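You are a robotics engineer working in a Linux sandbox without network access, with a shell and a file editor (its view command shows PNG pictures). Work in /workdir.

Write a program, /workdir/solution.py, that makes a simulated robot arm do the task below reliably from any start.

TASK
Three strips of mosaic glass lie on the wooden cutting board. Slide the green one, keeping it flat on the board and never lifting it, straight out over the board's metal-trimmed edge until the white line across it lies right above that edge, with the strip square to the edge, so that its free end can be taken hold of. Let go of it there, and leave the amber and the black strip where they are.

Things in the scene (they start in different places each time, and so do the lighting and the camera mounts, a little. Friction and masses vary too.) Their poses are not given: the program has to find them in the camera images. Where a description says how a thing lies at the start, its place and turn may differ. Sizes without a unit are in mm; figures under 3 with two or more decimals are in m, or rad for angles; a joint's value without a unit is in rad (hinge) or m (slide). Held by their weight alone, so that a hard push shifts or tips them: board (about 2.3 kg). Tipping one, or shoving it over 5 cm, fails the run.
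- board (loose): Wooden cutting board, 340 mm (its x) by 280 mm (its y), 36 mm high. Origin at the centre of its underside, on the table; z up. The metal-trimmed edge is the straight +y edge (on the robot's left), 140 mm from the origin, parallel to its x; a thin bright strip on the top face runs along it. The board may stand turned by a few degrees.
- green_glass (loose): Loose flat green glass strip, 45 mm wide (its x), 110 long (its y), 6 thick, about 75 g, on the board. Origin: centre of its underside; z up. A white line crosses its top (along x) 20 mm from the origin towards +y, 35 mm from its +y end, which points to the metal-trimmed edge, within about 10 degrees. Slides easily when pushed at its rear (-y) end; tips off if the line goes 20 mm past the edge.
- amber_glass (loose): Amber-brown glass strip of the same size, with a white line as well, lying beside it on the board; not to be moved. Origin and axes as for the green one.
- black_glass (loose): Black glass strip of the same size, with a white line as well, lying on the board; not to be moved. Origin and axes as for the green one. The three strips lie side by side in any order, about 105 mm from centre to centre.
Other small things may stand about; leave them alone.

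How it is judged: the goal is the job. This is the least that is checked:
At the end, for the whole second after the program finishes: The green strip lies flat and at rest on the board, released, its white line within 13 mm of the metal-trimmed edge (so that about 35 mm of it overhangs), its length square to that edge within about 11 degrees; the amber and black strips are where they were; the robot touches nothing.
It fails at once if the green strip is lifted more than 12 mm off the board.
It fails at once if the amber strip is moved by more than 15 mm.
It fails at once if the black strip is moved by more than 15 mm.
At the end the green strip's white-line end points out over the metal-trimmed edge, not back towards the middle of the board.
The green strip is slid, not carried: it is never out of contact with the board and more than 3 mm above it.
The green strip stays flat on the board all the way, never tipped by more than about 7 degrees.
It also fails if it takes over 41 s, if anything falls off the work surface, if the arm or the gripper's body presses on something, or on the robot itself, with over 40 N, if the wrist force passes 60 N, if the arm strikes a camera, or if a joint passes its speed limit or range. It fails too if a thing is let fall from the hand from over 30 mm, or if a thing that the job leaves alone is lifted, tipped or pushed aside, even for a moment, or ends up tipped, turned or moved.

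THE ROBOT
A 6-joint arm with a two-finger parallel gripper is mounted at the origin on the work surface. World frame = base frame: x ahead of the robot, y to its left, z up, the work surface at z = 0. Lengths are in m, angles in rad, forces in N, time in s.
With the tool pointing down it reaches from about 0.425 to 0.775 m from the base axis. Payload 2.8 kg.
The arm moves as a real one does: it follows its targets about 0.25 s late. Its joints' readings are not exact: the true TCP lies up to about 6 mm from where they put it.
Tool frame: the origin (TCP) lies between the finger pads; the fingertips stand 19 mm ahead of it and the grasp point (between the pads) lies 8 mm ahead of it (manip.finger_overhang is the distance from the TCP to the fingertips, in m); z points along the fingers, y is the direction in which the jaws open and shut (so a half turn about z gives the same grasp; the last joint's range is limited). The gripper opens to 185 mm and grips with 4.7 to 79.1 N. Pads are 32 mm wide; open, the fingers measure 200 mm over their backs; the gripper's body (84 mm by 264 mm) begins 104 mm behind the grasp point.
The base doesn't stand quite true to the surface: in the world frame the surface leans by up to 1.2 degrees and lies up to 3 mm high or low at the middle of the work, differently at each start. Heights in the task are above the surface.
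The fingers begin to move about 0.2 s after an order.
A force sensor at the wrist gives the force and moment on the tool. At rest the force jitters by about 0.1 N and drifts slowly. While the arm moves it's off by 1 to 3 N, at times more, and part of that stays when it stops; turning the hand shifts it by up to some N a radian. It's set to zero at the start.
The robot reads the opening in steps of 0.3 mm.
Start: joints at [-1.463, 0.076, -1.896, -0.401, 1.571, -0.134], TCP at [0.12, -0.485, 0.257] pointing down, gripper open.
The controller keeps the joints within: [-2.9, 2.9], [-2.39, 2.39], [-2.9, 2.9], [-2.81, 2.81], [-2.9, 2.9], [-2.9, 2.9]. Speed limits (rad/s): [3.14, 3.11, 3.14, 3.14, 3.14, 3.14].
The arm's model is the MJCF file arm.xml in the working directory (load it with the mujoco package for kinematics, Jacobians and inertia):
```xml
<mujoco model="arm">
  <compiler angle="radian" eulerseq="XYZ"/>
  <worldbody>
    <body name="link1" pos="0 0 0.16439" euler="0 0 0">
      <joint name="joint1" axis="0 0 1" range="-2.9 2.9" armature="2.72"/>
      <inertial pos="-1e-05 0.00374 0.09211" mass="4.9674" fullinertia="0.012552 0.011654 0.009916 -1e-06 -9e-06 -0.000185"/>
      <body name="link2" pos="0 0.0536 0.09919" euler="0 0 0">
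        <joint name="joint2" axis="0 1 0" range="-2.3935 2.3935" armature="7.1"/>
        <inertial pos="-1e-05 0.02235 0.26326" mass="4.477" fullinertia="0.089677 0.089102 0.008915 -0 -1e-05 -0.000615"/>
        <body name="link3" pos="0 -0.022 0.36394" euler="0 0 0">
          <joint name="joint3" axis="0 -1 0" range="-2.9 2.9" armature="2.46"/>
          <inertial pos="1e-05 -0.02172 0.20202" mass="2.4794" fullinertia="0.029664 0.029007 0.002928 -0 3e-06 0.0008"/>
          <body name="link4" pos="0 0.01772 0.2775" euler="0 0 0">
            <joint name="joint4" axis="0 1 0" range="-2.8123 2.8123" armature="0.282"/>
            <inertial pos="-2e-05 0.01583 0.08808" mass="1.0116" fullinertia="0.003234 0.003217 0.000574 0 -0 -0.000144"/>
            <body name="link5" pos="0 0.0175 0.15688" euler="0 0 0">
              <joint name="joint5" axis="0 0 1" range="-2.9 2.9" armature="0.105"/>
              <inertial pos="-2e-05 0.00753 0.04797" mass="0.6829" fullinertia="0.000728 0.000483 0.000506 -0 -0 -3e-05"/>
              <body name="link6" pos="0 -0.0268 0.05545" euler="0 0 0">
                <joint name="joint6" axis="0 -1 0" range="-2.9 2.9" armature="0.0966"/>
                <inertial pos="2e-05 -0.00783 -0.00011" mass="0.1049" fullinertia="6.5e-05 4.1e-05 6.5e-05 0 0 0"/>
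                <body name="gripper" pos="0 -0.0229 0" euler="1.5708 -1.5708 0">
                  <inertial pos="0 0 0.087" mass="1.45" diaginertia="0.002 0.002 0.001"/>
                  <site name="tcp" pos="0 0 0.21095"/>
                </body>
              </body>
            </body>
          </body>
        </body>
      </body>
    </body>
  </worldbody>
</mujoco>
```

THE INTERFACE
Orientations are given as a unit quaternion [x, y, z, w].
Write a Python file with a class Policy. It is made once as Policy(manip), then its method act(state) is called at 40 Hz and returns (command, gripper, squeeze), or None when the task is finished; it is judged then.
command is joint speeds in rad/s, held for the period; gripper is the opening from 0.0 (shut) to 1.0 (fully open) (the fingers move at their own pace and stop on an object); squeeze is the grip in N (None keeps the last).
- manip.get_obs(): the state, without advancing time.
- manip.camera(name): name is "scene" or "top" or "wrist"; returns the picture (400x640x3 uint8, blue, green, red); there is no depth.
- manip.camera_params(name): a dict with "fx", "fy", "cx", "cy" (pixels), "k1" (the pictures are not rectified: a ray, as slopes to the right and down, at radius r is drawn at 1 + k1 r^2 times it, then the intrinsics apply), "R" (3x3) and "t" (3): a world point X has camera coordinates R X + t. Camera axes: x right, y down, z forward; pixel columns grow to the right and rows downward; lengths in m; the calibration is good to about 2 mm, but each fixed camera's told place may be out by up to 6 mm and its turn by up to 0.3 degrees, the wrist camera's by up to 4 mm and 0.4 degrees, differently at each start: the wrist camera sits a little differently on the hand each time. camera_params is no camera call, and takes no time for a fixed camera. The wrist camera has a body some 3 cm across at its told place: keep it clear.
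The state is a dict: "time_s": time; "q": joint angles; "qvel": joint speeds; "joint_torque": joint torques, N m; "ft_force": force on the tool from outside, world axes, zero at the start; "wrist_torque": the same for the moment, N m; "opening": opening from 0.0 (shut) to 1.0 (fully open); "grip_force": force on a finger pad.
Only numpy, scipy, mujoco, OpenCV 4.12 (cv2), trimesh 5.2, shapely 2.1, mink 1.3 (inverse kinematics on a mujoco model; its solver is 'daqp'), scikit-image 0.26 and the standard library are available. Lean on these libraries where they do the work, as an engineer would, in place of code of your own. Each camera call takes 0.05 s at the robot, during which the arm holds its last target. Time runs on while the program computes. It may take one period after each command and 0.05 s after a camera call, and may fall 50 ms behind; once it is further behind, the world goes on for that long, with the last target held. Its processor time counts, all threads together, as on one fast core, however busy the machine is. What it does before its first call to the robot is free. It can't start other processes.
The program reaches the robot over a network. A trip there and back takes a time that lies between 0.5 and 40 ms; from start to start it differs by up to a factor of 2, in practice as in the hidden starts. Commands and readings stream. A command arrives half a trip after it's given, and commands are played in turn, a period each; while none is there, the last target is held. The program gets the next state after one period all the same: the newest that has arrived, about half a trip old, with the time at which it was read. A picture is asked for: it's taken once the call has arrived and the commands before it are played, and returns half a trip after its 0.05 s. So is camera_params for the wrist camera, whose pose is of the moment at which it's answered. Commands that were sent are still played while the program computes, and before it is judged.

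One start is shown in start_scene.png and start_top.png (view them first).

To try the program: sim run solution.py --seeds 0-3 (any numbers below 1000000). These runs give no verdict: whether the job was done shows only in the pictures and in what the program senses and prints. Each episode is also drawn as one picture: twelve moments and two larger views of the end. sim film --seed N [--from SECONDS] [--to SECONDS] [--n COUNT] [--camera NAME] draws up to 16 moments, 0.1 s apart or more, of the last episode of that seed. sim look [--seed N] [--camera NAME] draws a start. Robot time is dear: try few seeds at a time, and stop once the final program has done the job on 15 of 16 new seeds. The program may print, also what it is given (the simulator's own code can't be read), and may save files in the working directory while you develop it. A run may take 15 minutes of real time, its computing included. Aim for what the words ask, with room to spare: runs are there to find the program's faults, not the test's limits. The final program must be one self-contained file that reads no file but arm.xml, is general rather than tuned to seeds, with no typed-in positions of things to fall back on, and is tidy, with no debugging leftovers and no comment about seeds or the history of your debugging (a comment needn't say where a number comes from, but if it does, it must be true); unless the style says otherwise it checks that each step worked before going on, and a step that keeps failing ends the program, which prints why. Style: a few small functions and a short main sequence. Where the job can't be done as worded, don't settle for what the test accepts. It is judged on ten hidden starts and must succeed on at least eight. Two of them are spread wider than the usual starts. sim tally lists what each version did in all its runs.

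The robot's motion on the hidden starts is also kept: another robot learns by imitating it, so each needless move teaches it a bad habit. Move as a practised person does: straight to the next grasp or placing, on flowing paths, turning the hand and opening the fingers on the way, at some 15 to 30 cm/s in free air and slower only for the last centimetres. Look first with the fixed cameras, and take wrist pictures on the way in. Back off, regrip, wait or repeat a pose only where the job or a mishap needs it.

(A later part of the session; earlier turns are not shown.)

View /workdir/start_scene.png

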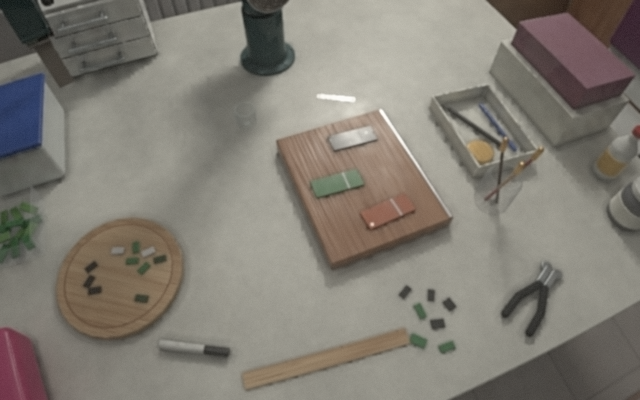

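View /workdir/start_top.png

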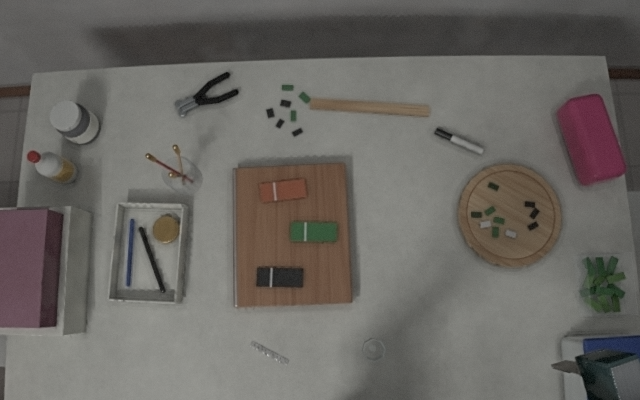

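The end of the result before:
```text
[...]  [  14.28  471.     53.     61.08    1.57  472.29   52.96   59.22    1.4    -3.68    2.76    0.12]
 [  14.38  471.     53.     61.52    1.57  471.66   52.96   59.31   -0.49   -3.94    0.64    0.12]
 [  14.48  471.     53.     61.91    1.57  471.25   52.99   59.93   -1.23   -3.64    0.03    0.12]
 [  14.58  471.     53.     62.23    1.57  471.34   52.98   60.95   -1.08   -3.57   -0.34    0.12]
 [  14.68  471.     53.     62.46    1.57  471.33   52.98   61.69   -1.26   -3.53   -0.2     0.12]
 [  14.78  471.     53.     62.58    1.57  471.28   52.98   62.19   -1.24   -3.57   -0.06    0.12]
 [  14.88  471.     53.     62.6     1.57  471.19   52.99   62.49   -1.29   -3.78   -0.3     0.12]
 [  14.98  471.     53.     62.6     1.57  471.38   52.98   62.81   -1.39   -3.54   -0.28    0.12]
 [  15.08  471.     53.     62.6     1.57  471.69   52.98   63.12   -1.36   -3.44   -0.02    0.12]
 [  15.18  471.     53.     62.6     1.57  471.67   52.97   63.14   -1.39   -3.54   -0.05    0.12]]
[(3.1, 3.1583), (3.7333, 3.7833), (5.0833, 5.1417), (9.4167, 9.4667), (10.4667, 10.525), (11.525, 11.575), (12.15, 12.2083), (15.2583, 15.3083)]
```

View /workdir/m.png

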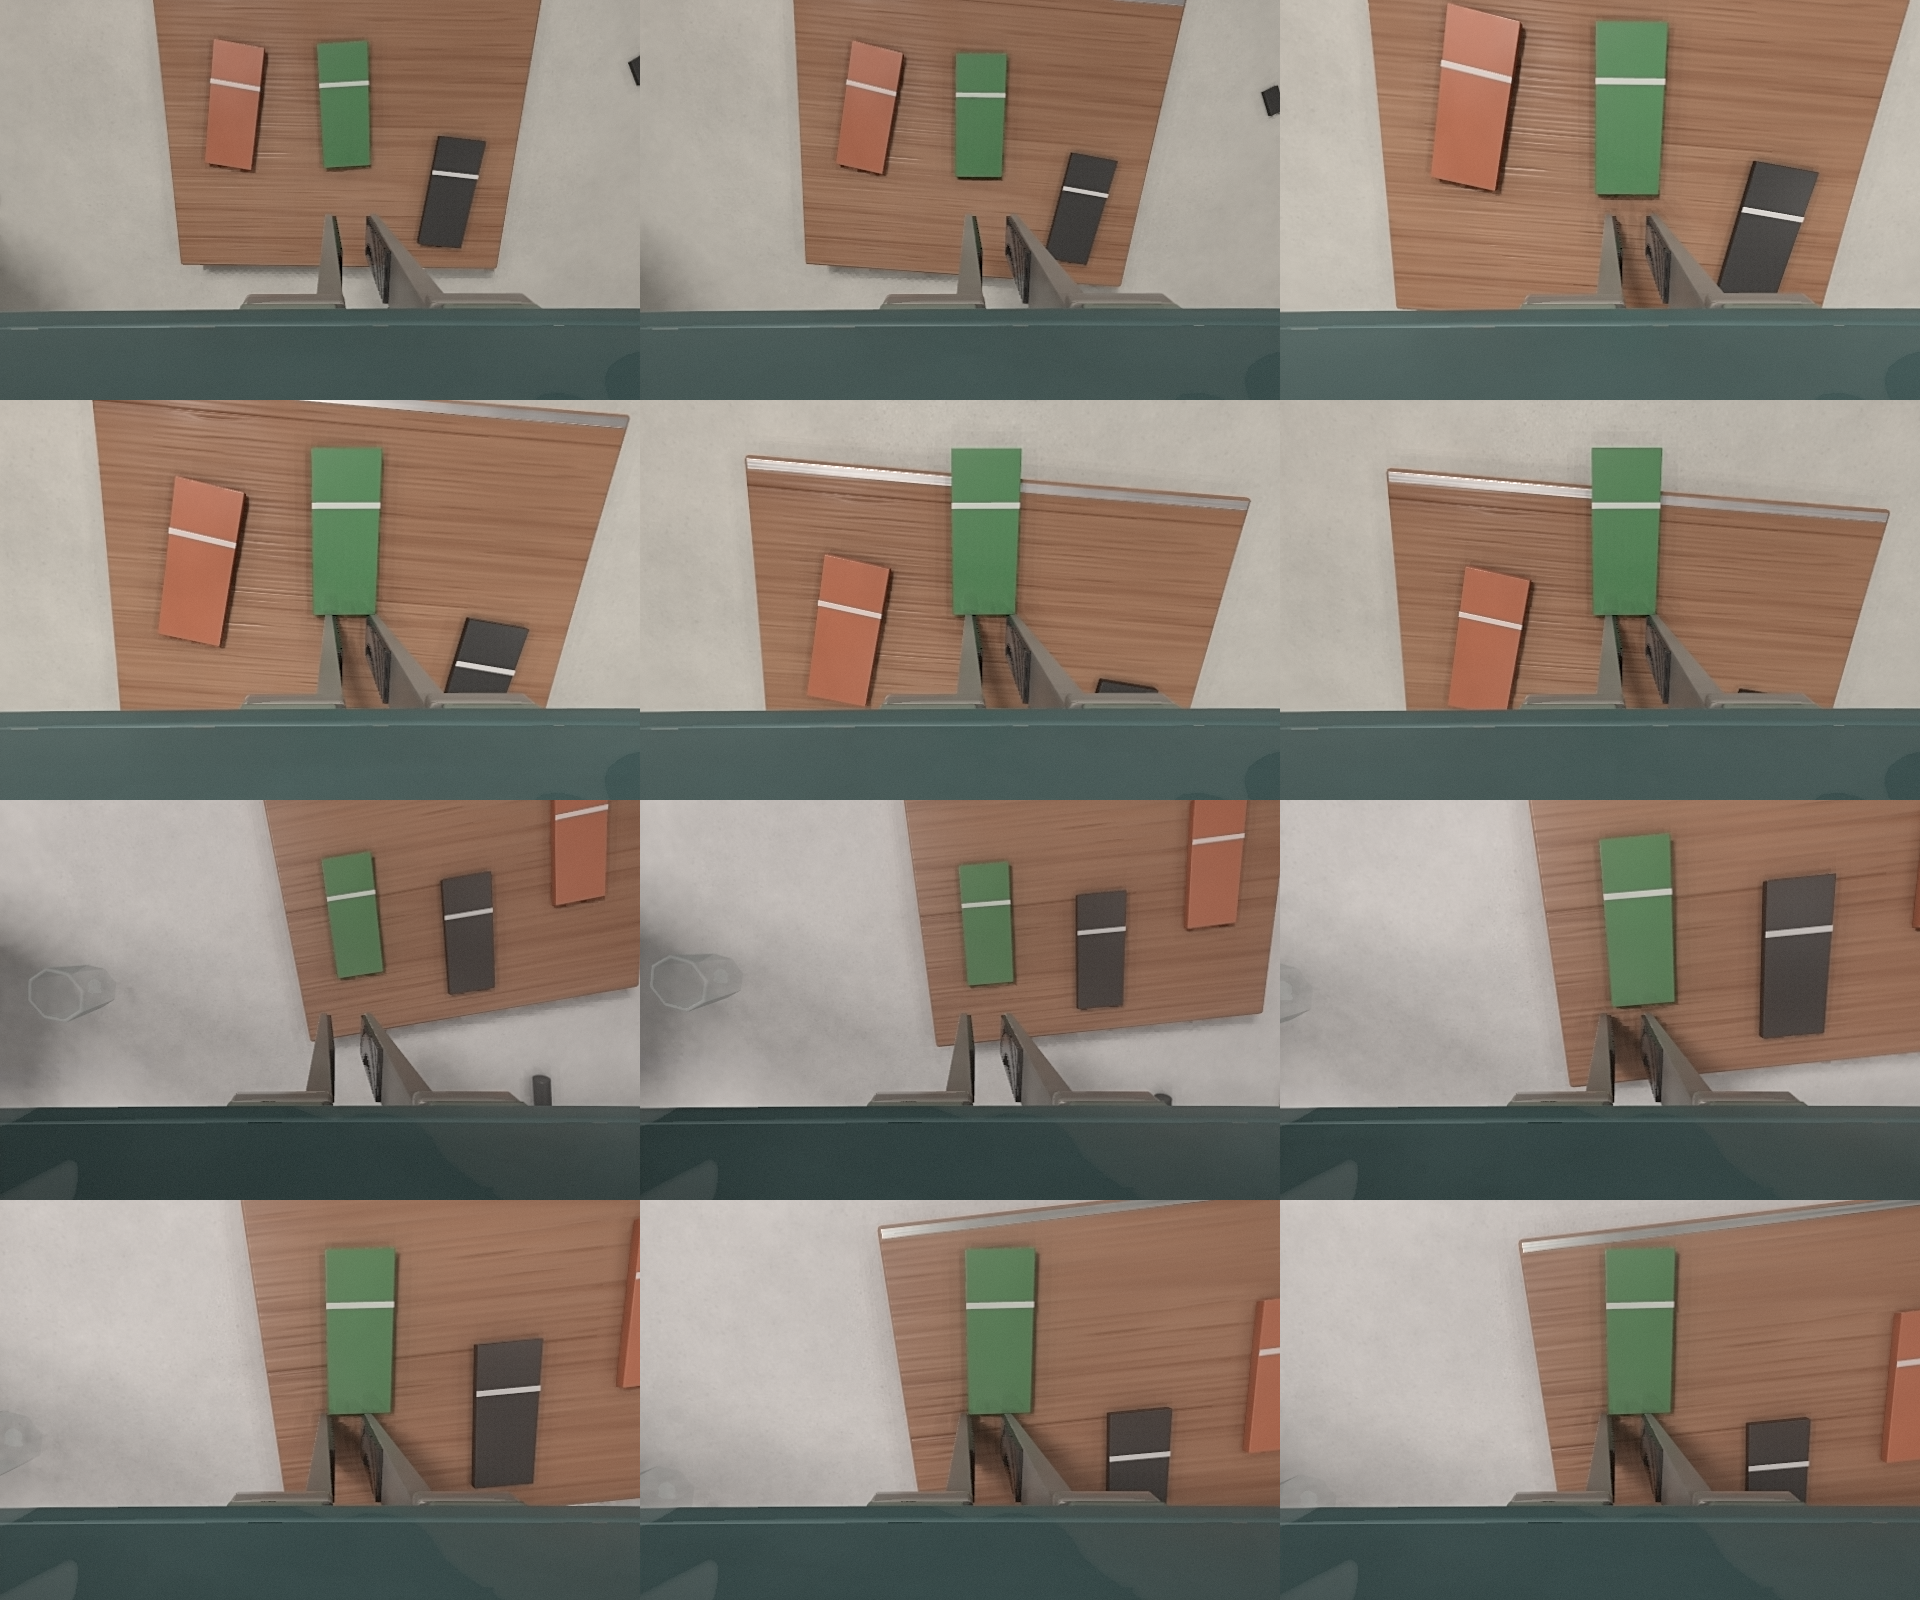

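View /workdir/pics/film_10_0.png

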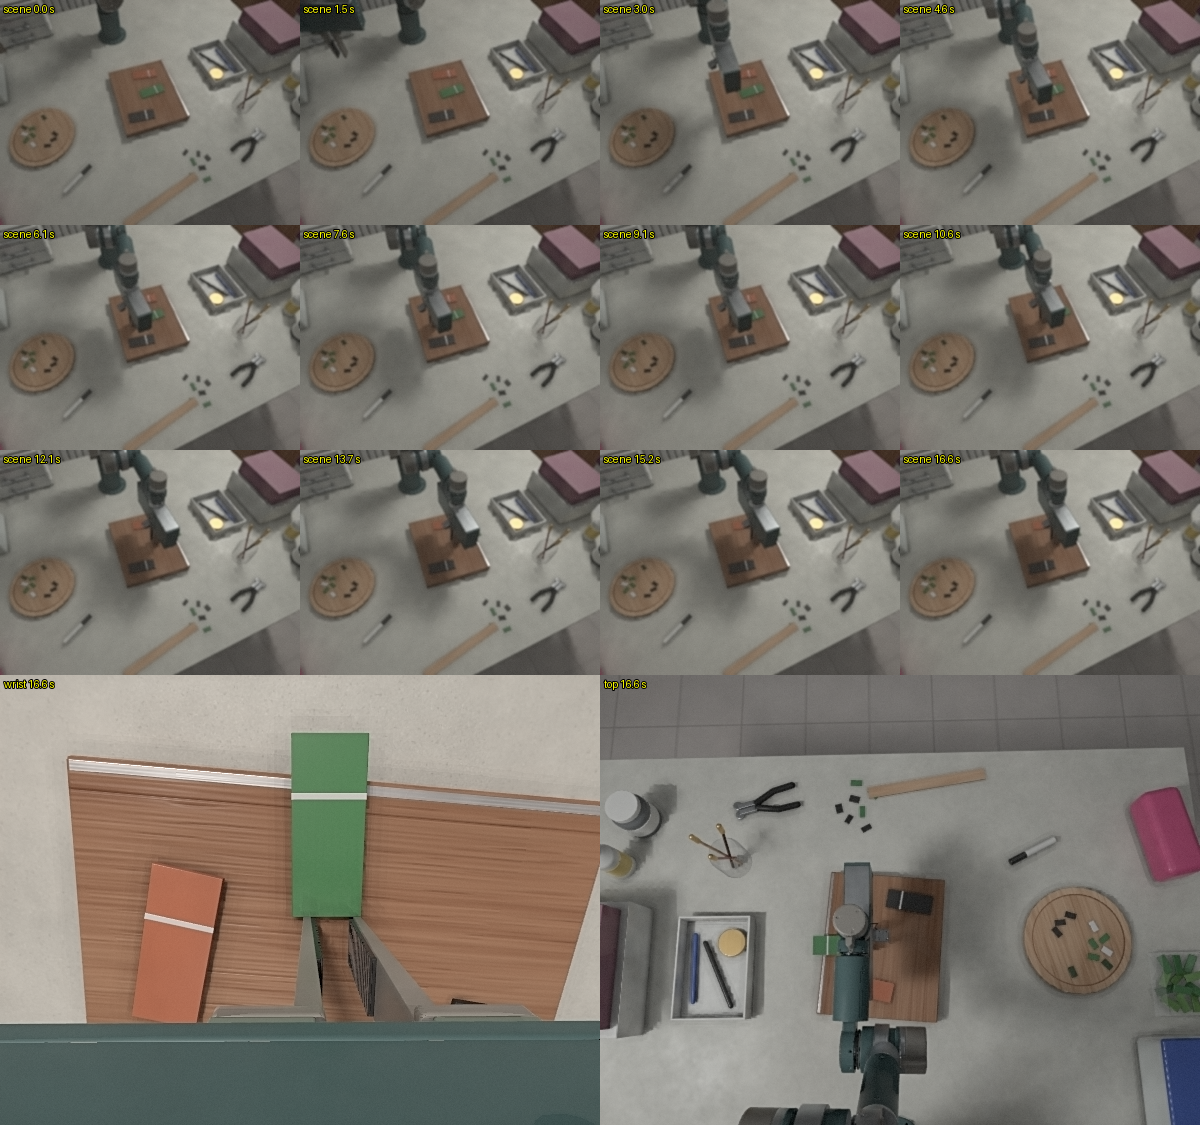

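```bash
cd /workdir; cat > v1.py <<'E'
import pickle,numpy as np,cv2,mujoco
np.set_printoptions(precision=2,suppress=True,linewidth=170,threshold=99999)
def proj(p,X):
    c=X@np.array(p['R']).T+np.array(p['t']);u=c[...,:2]/c[...,2:];u=u*(1+p['k1']*(u**2).sum(-1,keepdims=True))
    return (u*[p['fx'],p['fy']]+[p['cx'],p['cy']]).astype('f4')
out=[]
for f in('0.471','0.513'):
    L,P,T=pickle.load(open(f'd/p_{f}.pkl','rb'))
    i=np.where(L[:,10]>5)[0]; print(L[i[0],5:8]*1e3,L[i[-1]-20,5:8]*1e3,L[-1,1:4]*1e3,L[-1,5:8]*1e3)
    print((L[-230:-100:6,7]-L[-230:-100:6,3])*1e3)
    im,p,b,o=P[6]; h=L[-1,5:8]
    xs,ys=np.meshgrid(np.arange(-.08,.08,.0002),np.arange(.16,-.01,-.0002))
    out.append(cv2.remap(im,proj(p,np.dstack([h[0]+xs,h[1]+ys,0*xs+h[2]-.019-.004+.006])),None,cv2.INTER_CUBIC))
cv2.imwrite('m.png',np.hstack(out))
E
python v1.py
```

View /workdir/m.png

```text
[471.74 -47.16  58.03] [472.47  52.97  59.11] [471.   53.   62.6] [471.65  52.97  63.15]
[0.21 0.46 0.53 0.7  0.97 1.3  0.83 0.65 0.62 0.6  0.61 0.61 0.6  0.61 1.54 1.72 1.04 0.78 0.88 1.88 1.92 1.55]
[ 513.9  -149.67   56.72] [515.68 -49.94  56.6 ] [513.2  -49.37  58.4 ] [512.71 -49.25  58.24]
[0.53 1.27 1.51 0.91 0.76 0.7  0.69 0.69 0.67 0.68 0.67 0.64 0.66 0.66 0.67 0.66 1.26 2.62 4.31 4.58 3.46 3.19]
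```

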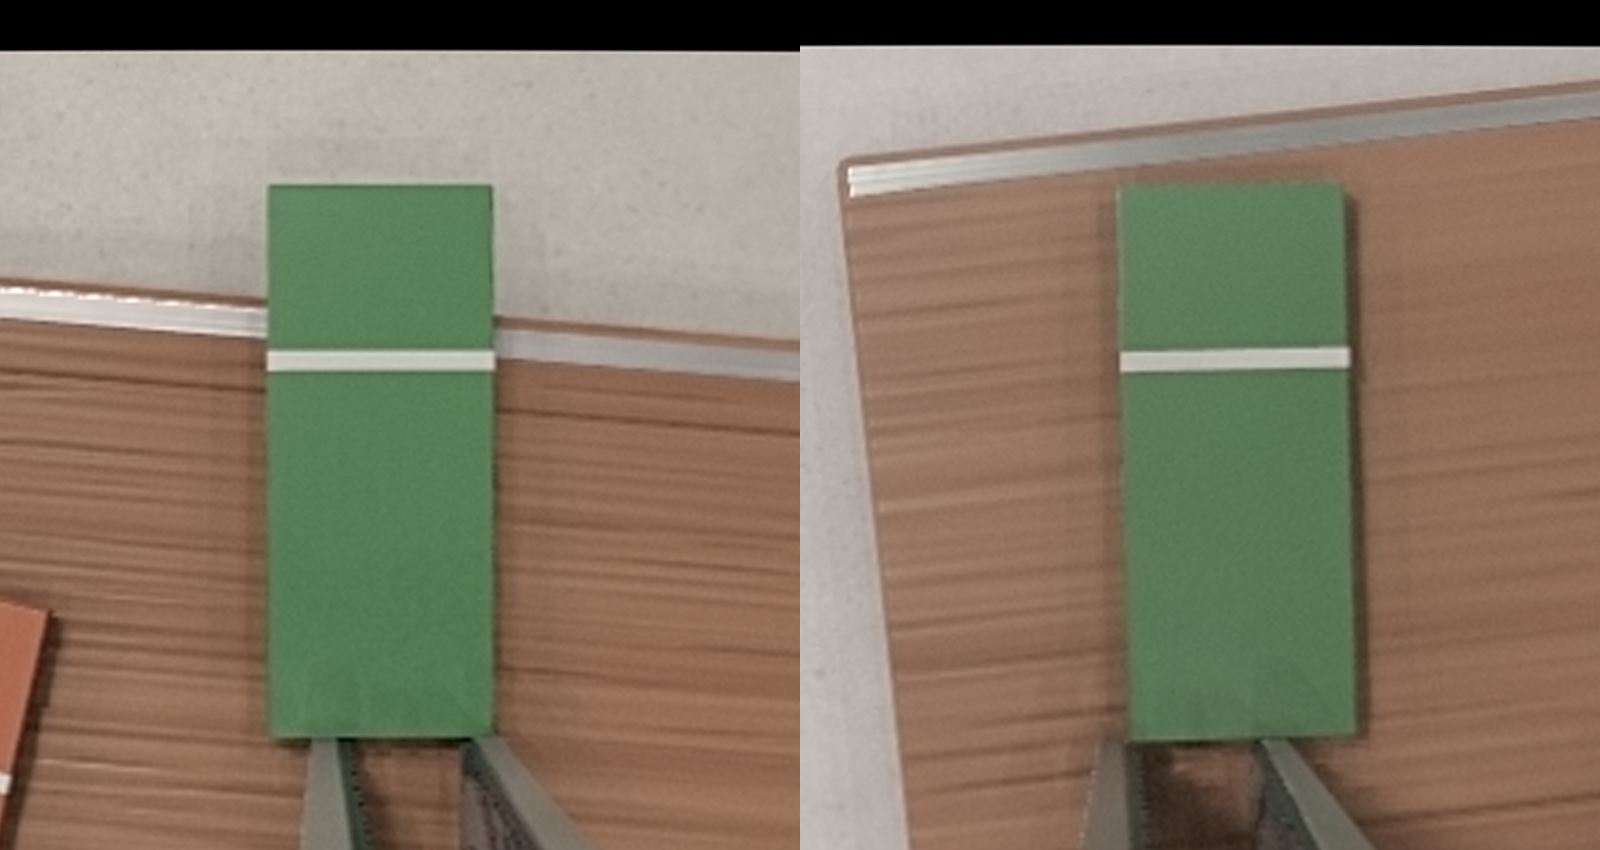

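```bash
cd /workdir; cat > solution.py <<'E'
"""Slide the green glass strip out until its white line lies over the board's trimmed edge.

The fingertips, a little apart, touch down on the board behind the strip and push its rear end.
Two contacts keep the strip square to the hand, so turning the hand steers it. The wrist camera
rides ahead of the fingers and watches the strip, the board's height and the edge.

A pose is (x, y, z, heading); a heading is the direction in which the strip is pushed.
"""
from collections import namedtuple

import cv2
import mink
import mujoco
import numpy as np
from scipy.ndimage import gaussian_filter1d
from scipy.stats import siegelslopes

DT = 0.025
EXPOSURE = 0.05                 # duration of a camera call
TIME_LIMIT = 38.0
ATTEMPTS = 3

BOARD_HEIGHT = 0.036
TRIM_INSET = 0.008              # from the board's edge to the inner side of the trim
LENGTH, WIDTH, THICKNESS = 0.110, 0.045, 0.006
LINE_AHEAD = 0.020              # from the strip's centre to its white line
WORK_CENTRE, WORK_RADIUS = (0.6, 0.0), 0.36     # searched for the strip: what the arm can reach

OPENING, SQUEEZE = 0.11, 5.0    # fingers some 20 mm apart
REACH = 0.014 + LENGTH / 2      # from the TCP to the centre of a strip that touches the fingers
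GAP = 0.010                     # the fingers land this far behind the strip
HOVER = 0.0018                  # fingertip clearance over the board while pushing
TOUCH_FORCE, JAM_FORCE = 3.0, 9.0
FREE_SPEED, DROP_SPEED, PUSH_SPEED, TOUCH_SPEED = 0.28, 0.13, 0.08, 0.007
TURN_RADIUS = 0.25
LINE_TOLERANCE, ANGLE_TOLERANCE = 0.005, np.radians(5)

UP = np.array([0.0, 0.0, 1.0, 0.0])
View = namedtuple("View", "image lens R t")


class StepFailed(Exception):
    """A step did not do what it should."""


def along(pose):
    """The pose step of one metre straight ahead."""
    return np.array([np.cos(pose[3]), np.sin(pose[3]), 0.0, 0.0])


def leftward(pose):
    """The pose step of one metre to the left."""
    return np.array([-np.sin(pose[3]), np.cos(pose[3]), 0.0, 0.0])


def shortfall(strip, edge):
    """How far the white line still is from the edge."""
    return (edge - strip - LINE_AHEAD * along(strip)) @ along(edge)


# ---------------------------------------------------------------- seeing

def plan_view(view, pose, ahead, left):
    """The picture resampled on the level plane through pose: rows go ahead, columns go left."""
    origin = view.R @ pose[:3] + view.t
    rays = (origin + ahead[:, None, None] * (view.R @ along(pose)[:3])
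            + left[None, :, None] * (view.R @ leftward(pose)[:3])).astype(np.float32)
    u, v, lens = rays[..., 0] / rays[..., 2], rays[..., 1] / rays[..., 2], view.lens
    bend = 1 + np.float32(lens["k1"]) * (u * u + v * v)
    return cv2.remap(view.image, u * bend * float(lens["fx"]) + float(lens["cx"]),
                     v * bend * float(lens["fy"]) + float(lens["cy"]),
                     cv2.INTER_LINEAR, borderMode=cv2.BORDER_REPLICATE).astype(np.float32)


def find_strip(view, near, radius):
    """Pose of the green strip's top face within radius of near, taken to be at near's height."""
    step = 0.001
    span = np.arange(-radius, radius, step)
    blue, green, red = cv2.split(cv2.blur(plan_view(view, near, span, span), (3, 3)))
    greenness = green - np.maximum(red, blue)
    for share in (0.4, 0.25, 0.6):
        mask = (greenness > share * cv2.blur(greenness, (15, 15)).max()).astype(np.uint8)
        mask = cv2.morphologyEx(mask, cv2.MORPH_CLOSE, np.ones((13, 1)))    # bridges the line
        mask = cv2.morphologyEx(mask, cv2.MORPH_OPEN, np.ones((1, 11)))
        for outline in cv2.findContours(mask, cv2.RETR_EXTERNAL, cv2.CHAIN_APPROX_SIMPLE)[0]:
            (col, row), (width, length), degrees = cv2.minAreaRect(outline)
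            if width > length:
                width, length, degrees = length, width, degrees - 90
            if abs(length * step - LENGTH) < 0.012 and abs(width * step - WIDTH) < 0.009:
                pose = near + (row * step - radius) * along(near)
                pose += (col * step - radius) * leftward(near)
                pose[3] -= np.radians((degrees + 90) % 180 - 90)
                return pose
    raise StepFailed("the green strip is not to be seen")


def range_strip(view, strip):
    """The strip's pose with its height taken from how long it looks in a close picture."""
    span = np.arange(-0.005, 0.005, 0.0002)
    ends = []
    for end in (-LENGTH / 2, LENGTH / 2):
        colour = plan_view(view, strip, end + span, np.linspace(-0.016, 0.016, 33)).mean(axis=1)
        change = (gaussian_filter1d(colour, 3, axis=0, order=1) ** 2).sum(axis=1)
        ends.append(end + np.average(span, weights=np.maximum(change - 0.3 * change.max(), 0)))
    pose = strip + np.mean(ends) * along(strip)
    eye = -view.R.T @ view.t
    pose[:3] = eye + (pose[:3] - eye) * LENGTH / (ends[1] - ends[0])
    return pose


def find_edge(view, strip, half_width):
    """A pose on the trimmed edge, heading straight out, from where the wood meets the trim."""
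    base = strip - THICKNESS * UP
    ahead = np.arange(-0.04, 0.26, 0.001)
    left = np.arange(-half_width, half_width, 0.003)
    left = left[abs(left) > 0.7 * WIDTH]
    _, green, red = cv2.split(plan_view(view, base, ahead, left))
    redness = cv2.blur(red - green, (1, 3))
    wood = (redness > 0.5 * np.median(redness[:100, abs(left) < 0.05])).astype(np.uint8)
    wood = cv2.morphologyEx(wood, cv2.MORPH_OPEN, np.ones((7, 1)))     # drops the outer rim
    last = ahead[::-1][wood[::-1].argmax(axis=0)]
    seen = last < ahead[-1]
    if seen.sum() > 20:
        slope, offset = siegelslopes(last[seen], left[seen])
        fits = seen & (abs(last - offset - slope * left) < 0.002)
        if fits.mean() > 0.45 and abs(slope) < 0.5:
            slope, offset = np.polyfit(left[fits], last[fits], 1)
            edge = base + (offset + 0.0005) * along(base)
            edge[3] -= np.arctan(slope)
            return edge + TRIM_INSET * along(edge)
    raise StepFailed("the trimmed edge is not to be seen")


def survey(manip):
    """The strip and the edge from a fixed camera."""
    work = np.array([*WORK_CENTRE, BOARD_HEIGHT + THICKNESS, np.pi / 2])
    for name in ("top", "scene"):
        lens = manip.camera_params(name)
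        view = View(manip.camera(name), lens, np.array(lens["R"]), np.array(lens["t"]))
        try:
            strip = find_strip(view, work, WORK_RADIUS)
            return strip, find_edge(view, strip, 0.12)
        except StepFailed as failure:
            print(f"{name} camera: {failure}")
    raise StepFailed("neither fixed camera shows the strip and the edge")


# ---------------------------------------------------------------- moving

class Hand:
    """The downward-pointing hand: its commanded pose, its readings and its camera."""

    def __init__(self, manip):
        model = mujoco.MjModel.from_xml_path("arm.xml")
        self.manip = manip
        self.commanded, self.measured = mink.Configuration(model), mink.Configuration(model)
        self.task = mink.FrameTask("tcp", "site", position_cost=1.0, orientation_cost=0.3)
        self.limits = [mink.ConfigurationLimit(model),
                       mink.VelocityLimit(model, {f"joint{i}": 2.0 for i in range(1, 7)})]
        self.state = manip.get_obs()
        self.commanded.update(self.state["q"])
        self.target, self.speed = self.pose(), 0.0
        self.lens = manip.camera_params("wrist")
        world_to_camera = np.eye(4)
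        world_to_camera[:3] = np.column_stack([self.lens["R"], self.lens["t"]])
        self.tool_to_camera = world_to_camera @ self.frame(self.state["q"])

    def frame(self, q):
        self.measured.update(q)
        return self.measured.get_transform_frame_to_world("tcp", "site").as_matrix()

    def pose(self):
        frame = self.frame(self.state["q"])
        heading = np.arctan2(frame[1, 0], frame[0, 0])
        return np.append(frame[:3, 3], heading)

    def force(self):
        return np.array(self.state["ft_force"])

    def look(self):
        """A wrist picture, with the camera's pose at the moment it was taken."""
        image = self.manip.camera("wrist")
        self.state = self.manip.get_obs()
        tool = self.frame(self.state["q"] - EXPOSURE * self.state["qvel"])
        world_to_camera = self.tool_to_camera @ np.linalg.inv(tool)
        return View(image, self.lens, world_to_camera[:3, :3], world_to_camera[:3, 3])

    def command(self, pose):
        """The command that moves the target to pose within one period."""
        self.target = pose
        turn = mink.SO3.from_rpy_radians(np.pi, 0.0, pose[3])
        self.task.set_target(mink.SE3.from_rotation_and_translation(turn, pose[:3]))
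        speeds = mink.solve_ik(self.commanded, [self.task], DT, "daqp", 1e-8, limits=self.limits)
        self.commanded.integrate_inplace(speeds, DT)
        return speeds, OPENING, SQUEEZE

    def stride(self, remaining, top_speed, end_speed, acceleration):
        """The distance to go in this period, on a trapezoid speed profile."""
        braking = np.sqrt(end_speed ** 2 + 2 * acceleration * remaining)
        self.speed = min(self.speed + acceleration * DT, top_speed, braking)
        return min(self.speed * DT, remaining)


def glide(hand, controls, top_speed, end_speed):
    """Follow the cubic Bezier curve from the present target by three more control poses."""
    u = np.linspace(0, 1, 100)[:, None]
    first, second, last = controls
    curve = ((1 - u) ** 3 * hand.target + 3 * u * (1 - u) ** 2 * first
             + 3 * u ** 2 * (1 - u) * second + u ** 3 * last)
    arc = np.append(0, np.linalg.norm(np.diff(curve[:, :3], axis=0), axis=1).cumsum())
    done = 0.0
    while done < arc[-1] - 1e-6:
        done += hand.stride(arc[-1] - done, top_speed, end_speed, 0.5)
        yield hand.command(np.array([np.interp(done, arc, part) for part in curve.T]))


def settle(hand):
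    """Let the arm catch up with its target."""
    hand.speed = 0.0
    for _ in range(24):
        if np.linalg.norm((hand.pose() - hand.target)[:2]) < 0.0015:
            return
        yield hand.command(hand.target)


# ---------------------------------------------------------------- the steps

def landing(hand, strip):
    """The pose with the fingertips on the board just behind the strip."""
    return strip - (REACH + GAP) * along(strip) + (hand.manip.finger_overhang - THICKNESS) * UP


def approach(hand, strip):
    """Sweep in and down to just over the landing, correcting it by a picture on the way."""
    start, over = hand.target, landing(hand, strip) + 0.06 * UP
    distance = np.linalg.norm((over - start)[:3])
    outward = start + (over - start) * [0.4, 0.4, 0.0, 0.4]
    yield from glide(hand, [outward, over + 0.15 * distance * UP, over], FREE_SPEED, DROP_SPEED)
    view = hand.look()
    strip = range_strip(view, find_strip(view, strip, 0.09))
    goal = landing(hand, strip) + 0.005 * UP
    yield from glide(hand, [over - 0.015 * UP, goal + 0.025 * UP, goal], DROP_SPEED, TOUCH_SPEED)
    return strip


def touch_down(hand):
    """Creep down until the fingertips feel the board and ease off; returns the touch height."""
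    lowest = hand.target[2] - 0.018
    history = [hand.force()[2]]
    while hand.force()[2] - np.median(history[-12:]) < TOUCH_FORCE:
        if hand.target[2] < lowest:
            raise StepFailed("the fingertips found no board behind the strip")
        history.append(hand.force()[2])
        yield hand.command(hand.target - TOUCH_SPEED * DT * UP)
    height = hand.pose()[2]
    hand.speed = 0.0
    yield hand.command(hand.target + (height + HOVER - hand.target[2]) * UP)
    return height


def watch(hand, strip):
    """A wrist picture and the strip's pose in it, near the given height, before the fingers."""
    view = hand.look()
    near = hand.pose() + REACH * along(hand.pose())
    near[2] = strip[2]
    return view, range_strip(view, find_strip(view, near, 0.09))


def push(hand, strip, edge, touch_height):
    """Push the strip to the edge, squaring it up and following the board's slope."""
    _, strip = watch(hand, strip)
    origin, slope, next_look, reach = strip, 0.0, 0.05, REACH
    rest_force = None
    while True:
        centre = hand.target + reach * along(hand.target)
        remaining, travel = shortfall(centre, edge), (centre - origin) @ along(origin)
        if remaining < 1e-4:
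            break
        if travel > next_look or (remaining < 0.012 and next_look < np.inf):
            view, strip = watch(hand, strip)
            offset = strip - hand.pose()
            if offset @ along(strip) < REACH - 0.012 or abs(offset @ leftward(strip)) > 0.012:
                raise StepFailed("the strip has slipped away from the fingers")
            moved = (strip - origin) @ along(origin)
            slope = np.clip((strip[2] - origin[2]) * moved / (moved ** 2 + 0.02 ** 2), -0.03, 0.03)
            if shortfall(strip, edge) < 0.055:
                edge, reach = find_edge(view, strip, 0.10), offset @ along(strip)
            next_look = travel + 0.05 if remaining > 0.012 else np.inf
            continue
        stride = hand.stride(remaining, PUSH_SPEED, 0.0, 0.15)
        pose = centre + stride * along(centre)
        if travel > 0:
            pose[3] += np.clip(edge[3] - pose[3], -stride / TURN_RADIUS, stride / TURN_RADIUS)
        pose[2] += np.clip(touch_height + HOVER + slope * travel - pose[2], -2e-4, 2e-4)
        yield hand.command(pose - reach * along(pose))
    yield from settle(hand)


def withdraw(hand):
    """Back off the strip's end and rise clear."""
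    hand.speed = 0.0
    back = hand.target - 0.015 * along(hand.target)
    yield from glide(hand, [back, back + 0.02 * UP, back + 0.07 * UP], 0.18, 0.0)


def slide_strip(hand):
    """The whole job."""
    strip, edge = survey(hand.manip)
    for _ in range(ATTEMPTS):
        try:
            strip = yield from approach(hand, strip)
            touch_height = yield from touch_down(hand)
            yield from push(hand, strip, edge, touch_height)
        except StepFailed as failure:
            print(failure)
        yield from withdraw(hand)
        view, strip = watch(hand, strip)
        edge = find_edge(view, strip, 0.10)
        short, skew = shortfall(strip, edge), strip[3] - edge[3]
        print(f"line {short * 1000:+.1f} mm short of the edge, {np.degrees(skew):+.1f} deg askew")
        if abs(short) < LINE_TOLERANCE and abs(skew) < ANGLE_TOLERANCE:
            return
        if short < LINE_TOLERANCE:
            raise StepFailed("the strip is too far out to be put right by pushing")
    raise StepFailed(f"the strip is not in place after {ATTEMPTS} attempts")


class Policy:
    def __init__(self, manip):
        self.hand = Hand(manip)
        self.steps = slide_strip(self.hand)

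    def act(self, state):
        self.hand.state = state
        try:
            if state["time_s"] > TIME_LIMIT:
                raise StepFailed("out of time")
            return next(self.steps, None)
        except StepFailed as failure:
            print(f"giving up: {failure}")
            return None
E
cat > t.py <<'E'
import pickle,glob,time,numpy as np
from solution import *
np.set_printoptions(precision=4,suppress=True,linewidth=170)
V=lambda im,p:View(im,p,np.array(p['R']),np.array(p['t']))
work=np.array([*WORK_CENTRE,.042,np.pi/2])
for i in range(8):
  o=pickle.load(open(f'd/s{i}.pkl','rb'))
  for c in('top','scene'):
    t=time.time();v=V(*o[c]);s=find_strip(v,work,WORK_RADIUS);e=find_edge(v,s,.12);print(i,c,s,e,round(shortfall(s,e),4),round(time.time()-t,3))
for f in('0.471','0.513'):
  L,P,T=pickle.load(open(f'd/p_{f}.pkl','rb'));v=V(*T[0]);s=find_strip(v,work,WORK_RADIUS);print(s,find_edge(v,s,.12))
  for im,p,b,o in P:
    t=time.time();v=V(im,p)
    s=range_strip(v,find_strip(v,s+[0,.025*(b['time_s']>10),0,0],.09))
    try:e=find_edge(v,s,.1)
    except StepFailed:e=None
    print(s,e,round(time.time()-t,3))
E
python t.py
```

```text
0 top [0.4711 0.038  0.042  1.5396] [0.4752 0.1545 0.036  1.4732] 0.0964 0.032
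0 scene [0.4575 0.0385 0.042  1.5708] [0.4584 0.1558 0.036  1.461 ] 0.0968 0.016
1 top [ 0.5651 -0.1309  0.042   1.3521] [0.5947 0.008  0.036  1.4972] 0.1208 0.022
1 scene [ 0.5607 -0.128   0.042   1.3645] [0.5891 0.012  0.036  1.4857] 0.1221 0.012
2 top [ 0.571  -0.0339  0.042   1.4853] [0.5827 0.1115 0.036  1.5811] 0.1253 0.013
2 scene [ 0.5741 -0.0313  0.042   1.4877] [0.5855 0.1165 0.036  1.5985] 0.1275 0.013
3 top [ 0.5132 -0.0645  0.042   1.6374] [0.5023 0.0958 0.036  1.6611] 0.1406 0.014
3 scene [ 0.5215 -0.0746  0.042   1.6421] [0.51   0.0842 0.036  1.663 ] 0.1392 0.016
4 top [0.5703 0.0459 0.042  1.3877] [0.6    0.2102 0.036  1.4777] 0.1464 0.014
4 scene [0.5687 0.0487 0.042  1.3784] [0.6005 0.2162 0.036  1.4845] 0.1497 0.014
5 top [ 0.5639 -0.0146  0.042   1.3869] [0.5827 0.0926 0.036  1.5236] 0.0882 0.015
5 scene [ 0.5666 -0.0171  0.042   1.4056] [0.5837 0.0914 0.036  1.5202] 0.0894 0.016
6 top [0.6727 0.008  0.042  1.6142] [0.6666 0.1674 0.036  1.5149] 0.1389 0.016
6 scene [0.671  0.0114 0.042  1.6184] [0.664  0.1736 0.036  1.5212] 0.1418 0.015
7 top [ 0.4973 -0.0402  0.042   1.4995] [0.5105 0.1493 0.036  1.5516] 0.1698 0.015
7 scene [ 0.4996 -0.0367  0.042   1.5007] [0.5127 0.1552 0.036  1.5469] 0.1721 0.015
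[0.4711 0.038  0.042  1.5396] [0.4752 0.1545 0.036  1.4732]
[0.4689 0.039  0.0479 1.5722] None 0.002
[0.4678 0.0357 0.055  1.5555] None 0.002
[0.4676 0.036  0.0507 1.5555] None 0.002
[0.4696 0.0359 0.0508 1.5555] None 0.002
[0.4678 0.0653 0.0468 1.5727] None 0.002
[0.4677 0.1149 0.047  1.5727] [0.4683 0.1542 0.041  1.492 ] 0.002
[0.4677 0.1209 0.0473 1.5727] [0.4683 0.1521 0.0413 1.4921] 0.002
[0.4698 0.1211 0.0472 1.5727] [0.4704 0.152  0.0412 1.4895] 0.002
[ 0.5132 -0.0645  0.042   1.6374] [0.5023 0.0958 0.036  1.6611]
[ 0.5181 -0.0709  0.0464  1.6696] None 0.002
[ 0.5173 -0.073   0.0465  1.6483] None 0.002
[ 0.5176 -0.0732  0.0447  1.6483] None 0.002
[ 0.5183 -0.0739  0.0434  1.6483] None 0.002
[ 0.5199 -0.037   0.0439  1.5958] None 0.002
[0.5197 0.0135 0.0443 1.5958] [0.5171 0.0907 0.0383 1.6767] 0.002
[0.5194 0.0197 0.0465 1.5958] [0.517  0.0878 0.0405 1.6765] 0.002
[0.5203 0.0209 0.0491 1.5749] [0.5192 0.0867 0.0431 1.6775] 0.002
```

```bash
cd /workdir; cat > t2.py <<'E'
import pickle,glob,time,numpy as np
from solution import *
V=lambda im,p:View(im,p,np.array(p['R']),np.array(p['t']))
work=np.array([*WORK_CENTRE,.044,np.pi/2]);rows=[]
for f in('0.471','0.513'):
  L,P,T=pickle.load(open(f'd/p_{f}.pkl','rb'));v=V(*T[0]);s=find_strip(v,work,WORK_RADIUS)
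  for e in (.055,-.055):
   r=[];q=s
   for im,p,b,o in P:
    v=V(im,p);q=find_strip(v,q+[0,.025*(b['time_s']>10),0,0],.09)
    X=v.R@(q+e*along(q))[:3]+v.t;u,w=(X[:2]/X[2]*p['fx']+[p['cx'],p['cy']]).astype(int)
    r.append(cv2.resize(np.pad(im,((20,20),(0,0),(0,0)))[w+10:w+30,u-10:u+10],None,fx=11,fy=11,interpolation=0))
   rows.append(np.hstack(r))
cv2.imwrite('m.png',np.vstack(rows))
E
python t2.py
```

View /workdir/m.png

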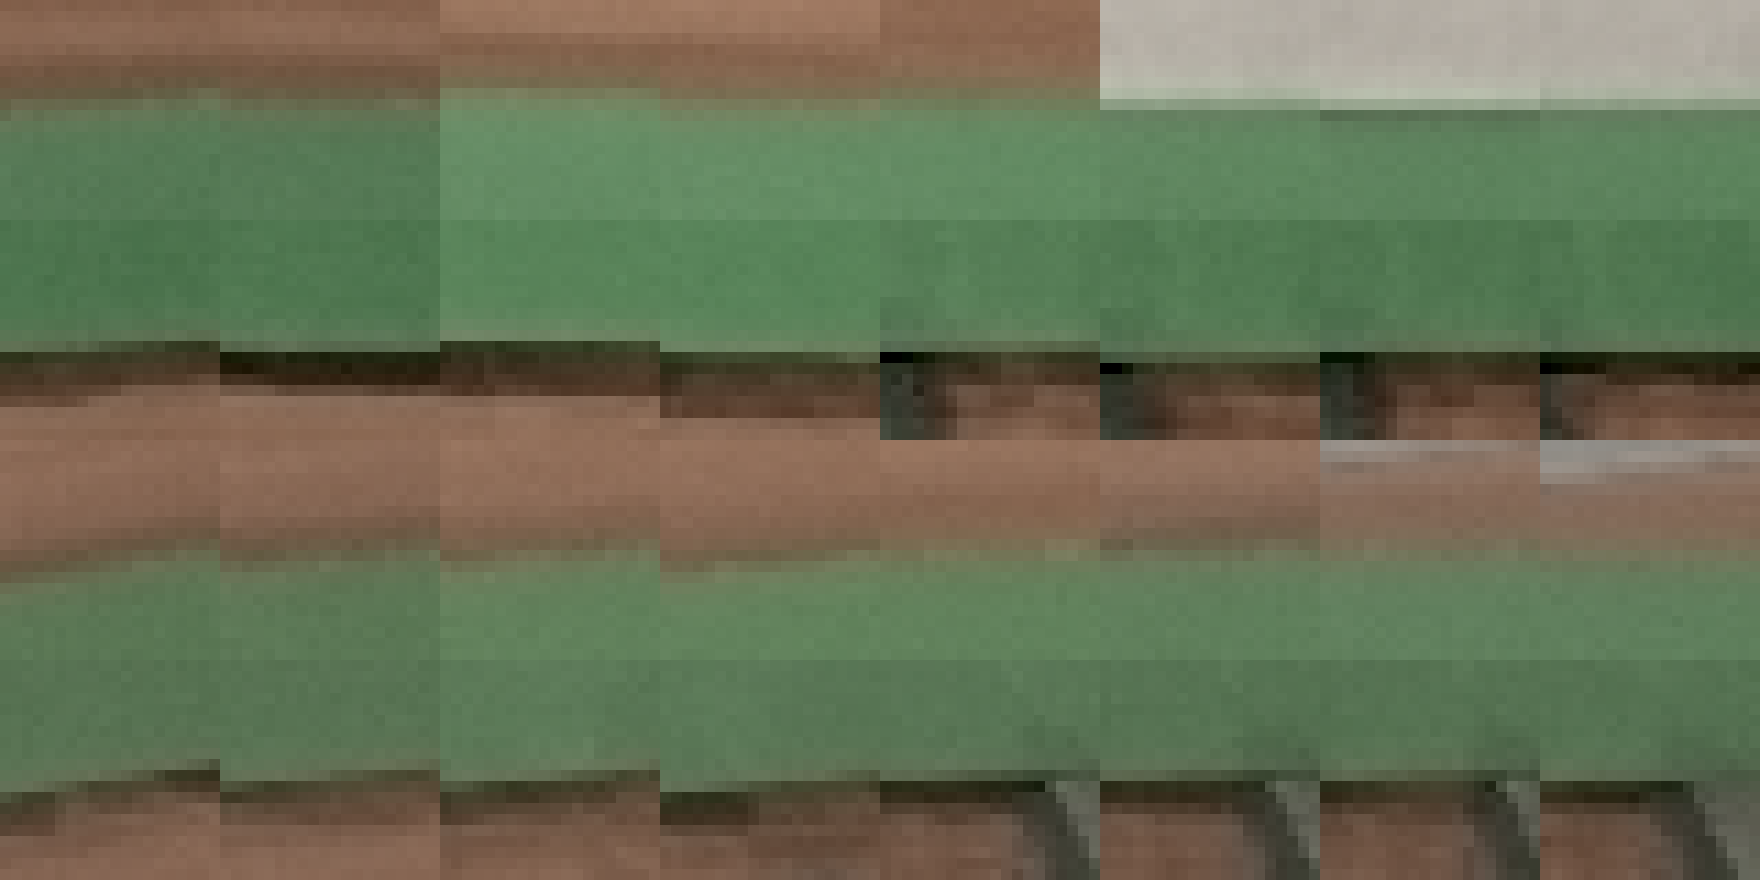

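```bash
cd /workdir; cat > t3.py <<'E'
import pickle,glob,time,numpy as np
from solution import *
np.set_printoptions(precision=2,suppress=True,linewidth=170)
V=lambda im,p:View(im,p,np.array(p['R']),np.array(p['t']))
work=np.array([*WORK_CENTRE,.044,np.pi/2]);rows=[]
span=np.arange(-0.005, 0.005, 0.0002)
def cen(prof,sg,fr=.3):
    c=sg*gaussian_filter1d(prof,3,order=1); return np.average(span,weights=np.maximum(c-fr*c.max(),0))
for f in('0.471','0.513'):
  L,P,T=pickle.load(open(f'd/p_{f}.pkl','rb'));v=V(*T[0]);q=find_strip(v,work,WORK_RADIUS)
  for im,p,b,o in P:
    v=V(im,p);q=find_strip(v,q+[0,.025*(b['time_s']>10),0,0],.09);h=(-v.R.T@v.t)[2]-q[2]
    Z=lambda m,t:1e3*(q[2]+h-h*t/m)
    gr=lambda c:c[:,1]-c[:,2]; lum=lambda c:c@[.114,.587,.299]
    E=lambda e,w=.016:plan_view(v,q,e+span,np.linspace(-w,w,33)).mean(1)
    S=lambda e,a,b:plan_view(v,q,np.linspace(a,b,60),e+span).mean(0)
    fr=.055+cen(gr(E(.055)),-1);re=-.055+cen(gr(E(-.055)),1);rl=-.055+cen(lum(E(-.055,.008)),1,.5)
    l=lum(E(.02));ln=.02+np.average(span,weights=np.maximum(l-(l.max()+l.min())/2,0))
    w=.045+cen(gr(S(.0225,-.045,.012)),-1)-cen(gr(S(-.0225,-.045,.012)),1)
    wl=.045+cen(lum(S(.0225,.019,.021)),-1,.5)-cen(lum(S(-.0225,.019,.021)),1,.5)
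    print(np.array([Z(fr-re,.11),Z(ln-re,.075),Z(ln-rl,.075),Z(fr-rl,.11),Z(w,.045),Z(wl,.045)]))
  print()
E
python t3.py
```

```text
[47.49 48.28 46.24 46.1  47.06 48.8 ]
[48.5  49.86 47.84 47.11 47.39 48.25]
[47.22 47.77 46.43 46.31 46.57 47.41]
[47.23 47.73 46.58 46.45 46.75 48.47]
[47.26 47.41 46.8  46.84 46.89 48.33]
[47.59 48.08 47.34 47.08 47.67 49.  ]
[47.64 48.01 47.33 47.18 47.55 48.6 ]
[47.83 48.35 47.27 47.1  47.39 49.44]

[44.48 45.55 42.73 42.55 47.4  44.62]
[44.83 45.76 43.35 43.18 47.44 44.98]
[44.18 45.03 43.33 43.02 45.66 45.06]
[44.27 45.01 43.55 43.26 45.67 44.83]
[43.91 44.68 43.58 43.16 45.71 45.46]
[43.87 44.45 43.5  43.23 45.52 45.4 ]
[43.65 44.31 43.4  43.03 45.55 45.26]
[43.68 44.6  43.7  43.06 45.58 44.99]
```

```bash
cd /workdir; python - <<'E'
s=open('solution.py').read()
def rep(a,b):
    global s
    assert s.count(a)==1,a
    s=s.replace(a,b)
def between(a,b,new):
    global s
    i,j=s.index(a),s.index(b); s=s[:i]+new+s[j:]
rep('''        change = (gaussian_filter1d(colour, 3, axis=0, order=1) ** 2).sum(axis=1)
''','''        change = -np.sign(end) * gaussian_filter1d(colour[:, 1] - colour[:, 2], 3, order=1)
''')
rep("from collections import namedtuple\n","from collections import namedtuple\nfrom dataclasses import dataclass\n")
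rep("TURN_RADIUS = 0.25\n","TURN_RADIUS = 0.2\nLOOK_SPACING, LAST_LOOK = 0.05, 0.015           # between wrist pictures; left to go at the last\n")
between("    def pose(self):","    def force(","""    def pose(self, seconds_ago=0.0):
        frame = self.frame(self.state["q"] - seconds_ago * self.state["qvel"])
        return np.append(frame[:3, 3], np.arctan2(frame[1, 0], frame[0, 0]))

""")
between("def touch_down","def withdraw",'''def touch_down(hand):
    """Creep down until the fingertips feel the board, then ease off to the pushing height."""
    lowest = hand.target[2] - 0.018
    forces = [hand.force()]
    while (hand.force() - (rest_force := np.median(forces[-12:], axis=0)))[2] < TOUCH_FORCE:
        if hand.target[2] < lowest:
            raise StepFailed("the fingertips found no board behind the strip")
        forces.append(hand.force())
        yield hand.command(hand.target - TOUCH_SPEED * DT * UP)
    hand.speed = 0.0
    yield hand.command(hand.target + (hand.pose()[2] + HOVER - hand.target[2]) * UP)
    return rest_force


def watch(hand, strip):
    """A wrist picture and the pose in it of the strip, sought before the fingers."""
    view = hand.look()
    near = hand.pose(EXPOSURE) + REACH * along(hand.pose())
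    near[2] = strip[2]
    return view, range_strip(view, find_strip(view, near, 0.09))


@dataclass
class Course:
    """What is known of the push; the wrist pictures refine it on the way."""
    start: np.ndarray           # the strip's pose before the push
    edge: np.ndarray
    height: float               # of the TCP at the start
    rest_force: np.ndarray
    slope: float = 0.0          # of the board
    reach: float = REACH


def advance(hand, course, until):
    """Push, turning about the strip's centre to square it up, until that much is left to go."""
    while True:
        centre = hand.target + course.reach * along(hand.target)
        remaining = shortfall(centre, course.edge)
        if remaining < until + 1e-4:
            return
        travel = (centre - course.start) @ along(course.start)
        stride = hand.stride(remaining, PUSH_SPEED, 0.0, 0.15)
        centre += stride * along(centre)
        if travel > 0.005:
            load = hand.force() - course.rest_force
            if np.linalg.norm(load[:2]) > JAM_FORCE:
                raise StepFailed("something blocks the push")
            if load[2] > TOUCH_FORCE:
                course.height += 0.0001
            centre[3] += np.clip(course.edge[3] - centre[3], -stride / TURN_RADIUS,
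                                 stride / TURN_RADIUS)
        centre[2] += np.clip(course.height + course.slope * travel - centre[2], -0.0002, 0.0002)
        yield hand.command(centre - course.reach * along(centre))


def check_push(hand, course):
    """Make sure that the strip follows the fingers, and update the course from the picture."""
    view, strip = watch(hand, course.start)
    offset = strip - hand.pose(EXPOSURE)
    if offset @ along(strip) < REACH - 0.012 or abs(offset @ leftward(strip)) > 0.012:
        raise StepFailed("the strip has slipped away from the fingers")
    moved, risen = (strip - course.start) @ along(course.start), strip[2] - course.start[2]
    course.slope = np.clip(risen * moved / (moved ** 2 + 0.025 ** 2), -0.03, 0.03)
    if moved > 0.004:
        course.reach = offset @ along(strip)
    if shortfall(strip, course.edge) < 0.05:
        course.edge = find_edge(view, strip, 0.10)


def push(hand, strip, edge):
    """Touch down behind the strip and push it to the edge."""
    rest_force = yield from touch_down(hand)
    course = Course(watch(hand, strip)[1], edge, hand.target[2], rest_force)
    for until in np.arange(LAST_LOOK, shortfall(strip, edge) - 0.04, LOOK_SPACING)[::-1]:
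        yield from advance(hand, course, until)
        check_push(hand, course)
    yield from advance(hand, course, 0.0)
    yield from settle(hand)


''')
rep('''            strip = yield from approach(hand, strip)
            touch_height = yield from touch_down(hand)
            yield from push(hand, strip, edge, touch_height)
''','''            seen = yield from approach(hand, strip)
            # The strip and the edge share a camera's error, so one correction serves both.
            strip, edge = seen, edge + (seen - strip) * [1, 1, 1, 0]
            yield from push(hand, strip, edge)
''')
open('solution.py','w').write(s)
E
cat > wrap.txt <<'E'

import pickle
_LOG=[];_PICS=[]
_cp=check_push
def check_push(hand,c):
    _cp(hand,c); print('  t %.2f slope %.4f reach %.1f h %.1f edge'%(hand.state['time_s'],c.slope,c.reach*1e3,c.height*1e3),c.edge.round(4))
_w=watch
def watch(hand,s):
    v,s=_w(hand,s);o=s-hand.pose(EXPOSURE);_PICS.append(v.image)
    print('  watch t %.2f along %.1f lat %.1f ang %.1f z %.1f tip-board %.1f'%(hand.state['time_s'],o@along(s)*1e3,o@leftward(s)*1e3,np.degrees(o[3]),s[2]*1e3,-o[2]*1e3-13));return v,s
_a=approach
def approach(hand,s):
    r=yield from _a(hand,s); print('  strip',s.round(4),'corr',((r-s)*1e3).round(1),'t',hand.state['time_s']);return r
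_P=Policy
class Policy(_P):
    def act(s,st):
        r=_P.act(s,st);h=s.hand
        _LOG.append(np.r_[st['time_s'],h.target*1e3,h.pose()*1e3,st['ft_force']])
        if r is None:
            n='/workdir/d/r_%d.pkl'%_LOG[-1][1];pickle.dump((np.array(_LOG),_PICS),open(n,'wb'));print(n)
        return r
E
cat solution.py wrap.txt > dev.py; sim run dev.py --seeds 0-3
```

```text
seed 0: ran (8.83 s)
  peaks (forces smoothed over 0.04 s; joint_speed as a share of its limit): {'wrist_N': 15.49, 'joint_speed': 0.27}
  printed:
      strip [0.4711 0.038  0.042  1.5396] corr [-3.8 -1.4  6.2 18.9] t 3.0833
      watch t 4.63 along 78.6 lat -0.6 ang 0.0 z 47.6 tip-board -2.5
      watch t 6.11 along 67.9 lat -0.0 ang 0.0 z 47.4 tip-board 2.1
      t 6.11 slope -0.0022 reach 67.9 h 59.9 edge [0.4784 0.1515 0.0414 1.4878]
      watch t 7.53 along 80.1 lat 0.0 ang 0.0 z 48.6 tip-board 48.5
    line +0.5 mm short of the edge, +0.0 deg askew
    /workdir/d/r_468.pkl
seed 1: ran (9.19 s)
  peaks (forces smoothed over 0.04 s; joint_speed as a share of its limit): {'wrist_N': 9.36, 'joint_speed': 0.31}
  printed:
      strip [ 0.5132 -0.0645  0.042   1.6374] corr [ 4.3 -8.8  3.1 16.9] t 2.9833
      watch t 4.33 along 78.4 lat 0.9 ang 0.0 z 44.4 tip-board -0.9
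      watch t 5.71 along 68.3 lat -0.0 ang 0.0 z 44.1 tip-board 1.9
      t 5.71 slope -0.0042 reach 68.3 h 58.4 edge [0.5066 0.0871 0.0391 1.6611]
      watch t 6.42 along 68.3 lat -0.1 ang 0.0 z 43.7 tip-board 1.9
      t 6.42 slope -0.0056 reach 68.3 h 58.4 edge [0.5037 0.0872 0.0377 1.6737]
      watch t 7.89 along 80.5 lat -0.5 ang 0.0 z 44.5 tip-board 51.4
    line +0.6 mm short of the edge, -0.2 deg askew
    /workdir/d/r_513.pkl
seed 2: ran (9.05 s)
  peaks (forces smoothed over 0.04 s; joint_speed as a share of its limit): {'wrist_N': 16.13, 'joint_speed': 0.29}
  printed:
      strip [ 0.5651 -0.1307  0.042   1.3535] corr [-2.8 -1.2 -1.5 16.9] t 2.9583
      watch t 4.26 along 78.2 lat 1.4 ang 0.0 z 39.9 tip-board -0.7
      watch t 5.39 along 67.2 lat 1.6 ang 0.0 z 39.9 tip-board 1.9
      t 5.39 slope -0.0013 reach 67.2 h 54.2 edge [0.5918 0.0068 0.0345 1.4976]
      watch t 6.12 along 67.3 lat 1.2 ang 0.0 z 41.7 tip-board 0.1
      t 6.12 slope 0.0179 reach 67.3 h 54.2 edge [0.5744 0.0079 0.0357 1.4977]
      watch t 7.75 along 79.9 lat -1.2 ang 0.0 z 43.9 tip-board 51.4
    line +0.4 mm short of the edge, -0.0 deg askew
    /workdir/d/r_567.pkl
seed 3: ran (9.47 s)
  peaks (forces smoothed over 0.04 s; joint_speed as a share of its limit): {'wrist_N': 14.49, 'joint_speed': 0.25}
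  printed:
      strip [ 0.571  -0.0339  0.042   1.4853] corr [ 1.6  6.5  1.1 13.3] t 3.1833
      watch t 4.76 along 78.7 lat 0.4 ang 0.0 z 42.0 tip-board -2.1
      watch t 5.96 along 70.3 lat 1.0 ang 0.0 z 41.9 tip-board 0.4
      t 5.96 slope -0.0014 reach 70.3 h 54.8 edge [0.5843 0.118  0.0371 1.5811]
      watch t 6.62 along 70.2 lat 1.0 ang 0.0 z 41.7 tip-board 0.7
      t 6.62 slope -0.0027 reach 70.2 h 54.8 edge [0.5721 0.1198 0.0357 1.6029]
      watch t 8.17 along 82.7 lat 1.0 ang 0.0 z 43.3 tip-board 49.2
    line +0.6 mm short of the edge, -0.1 deg askew
    /workdir/d/r_575.pkl
seed 0 drawn, picture: /workdir/pics/film_14_0.png
seed 1 drawn, picture: /workdir/pics/film_14_1.png
seed 2 drawn, picture: /workdir/pics/film_14_2.png
seed 3 drawn, picture: /workdir/pics/film_14_3.png
4 run
```

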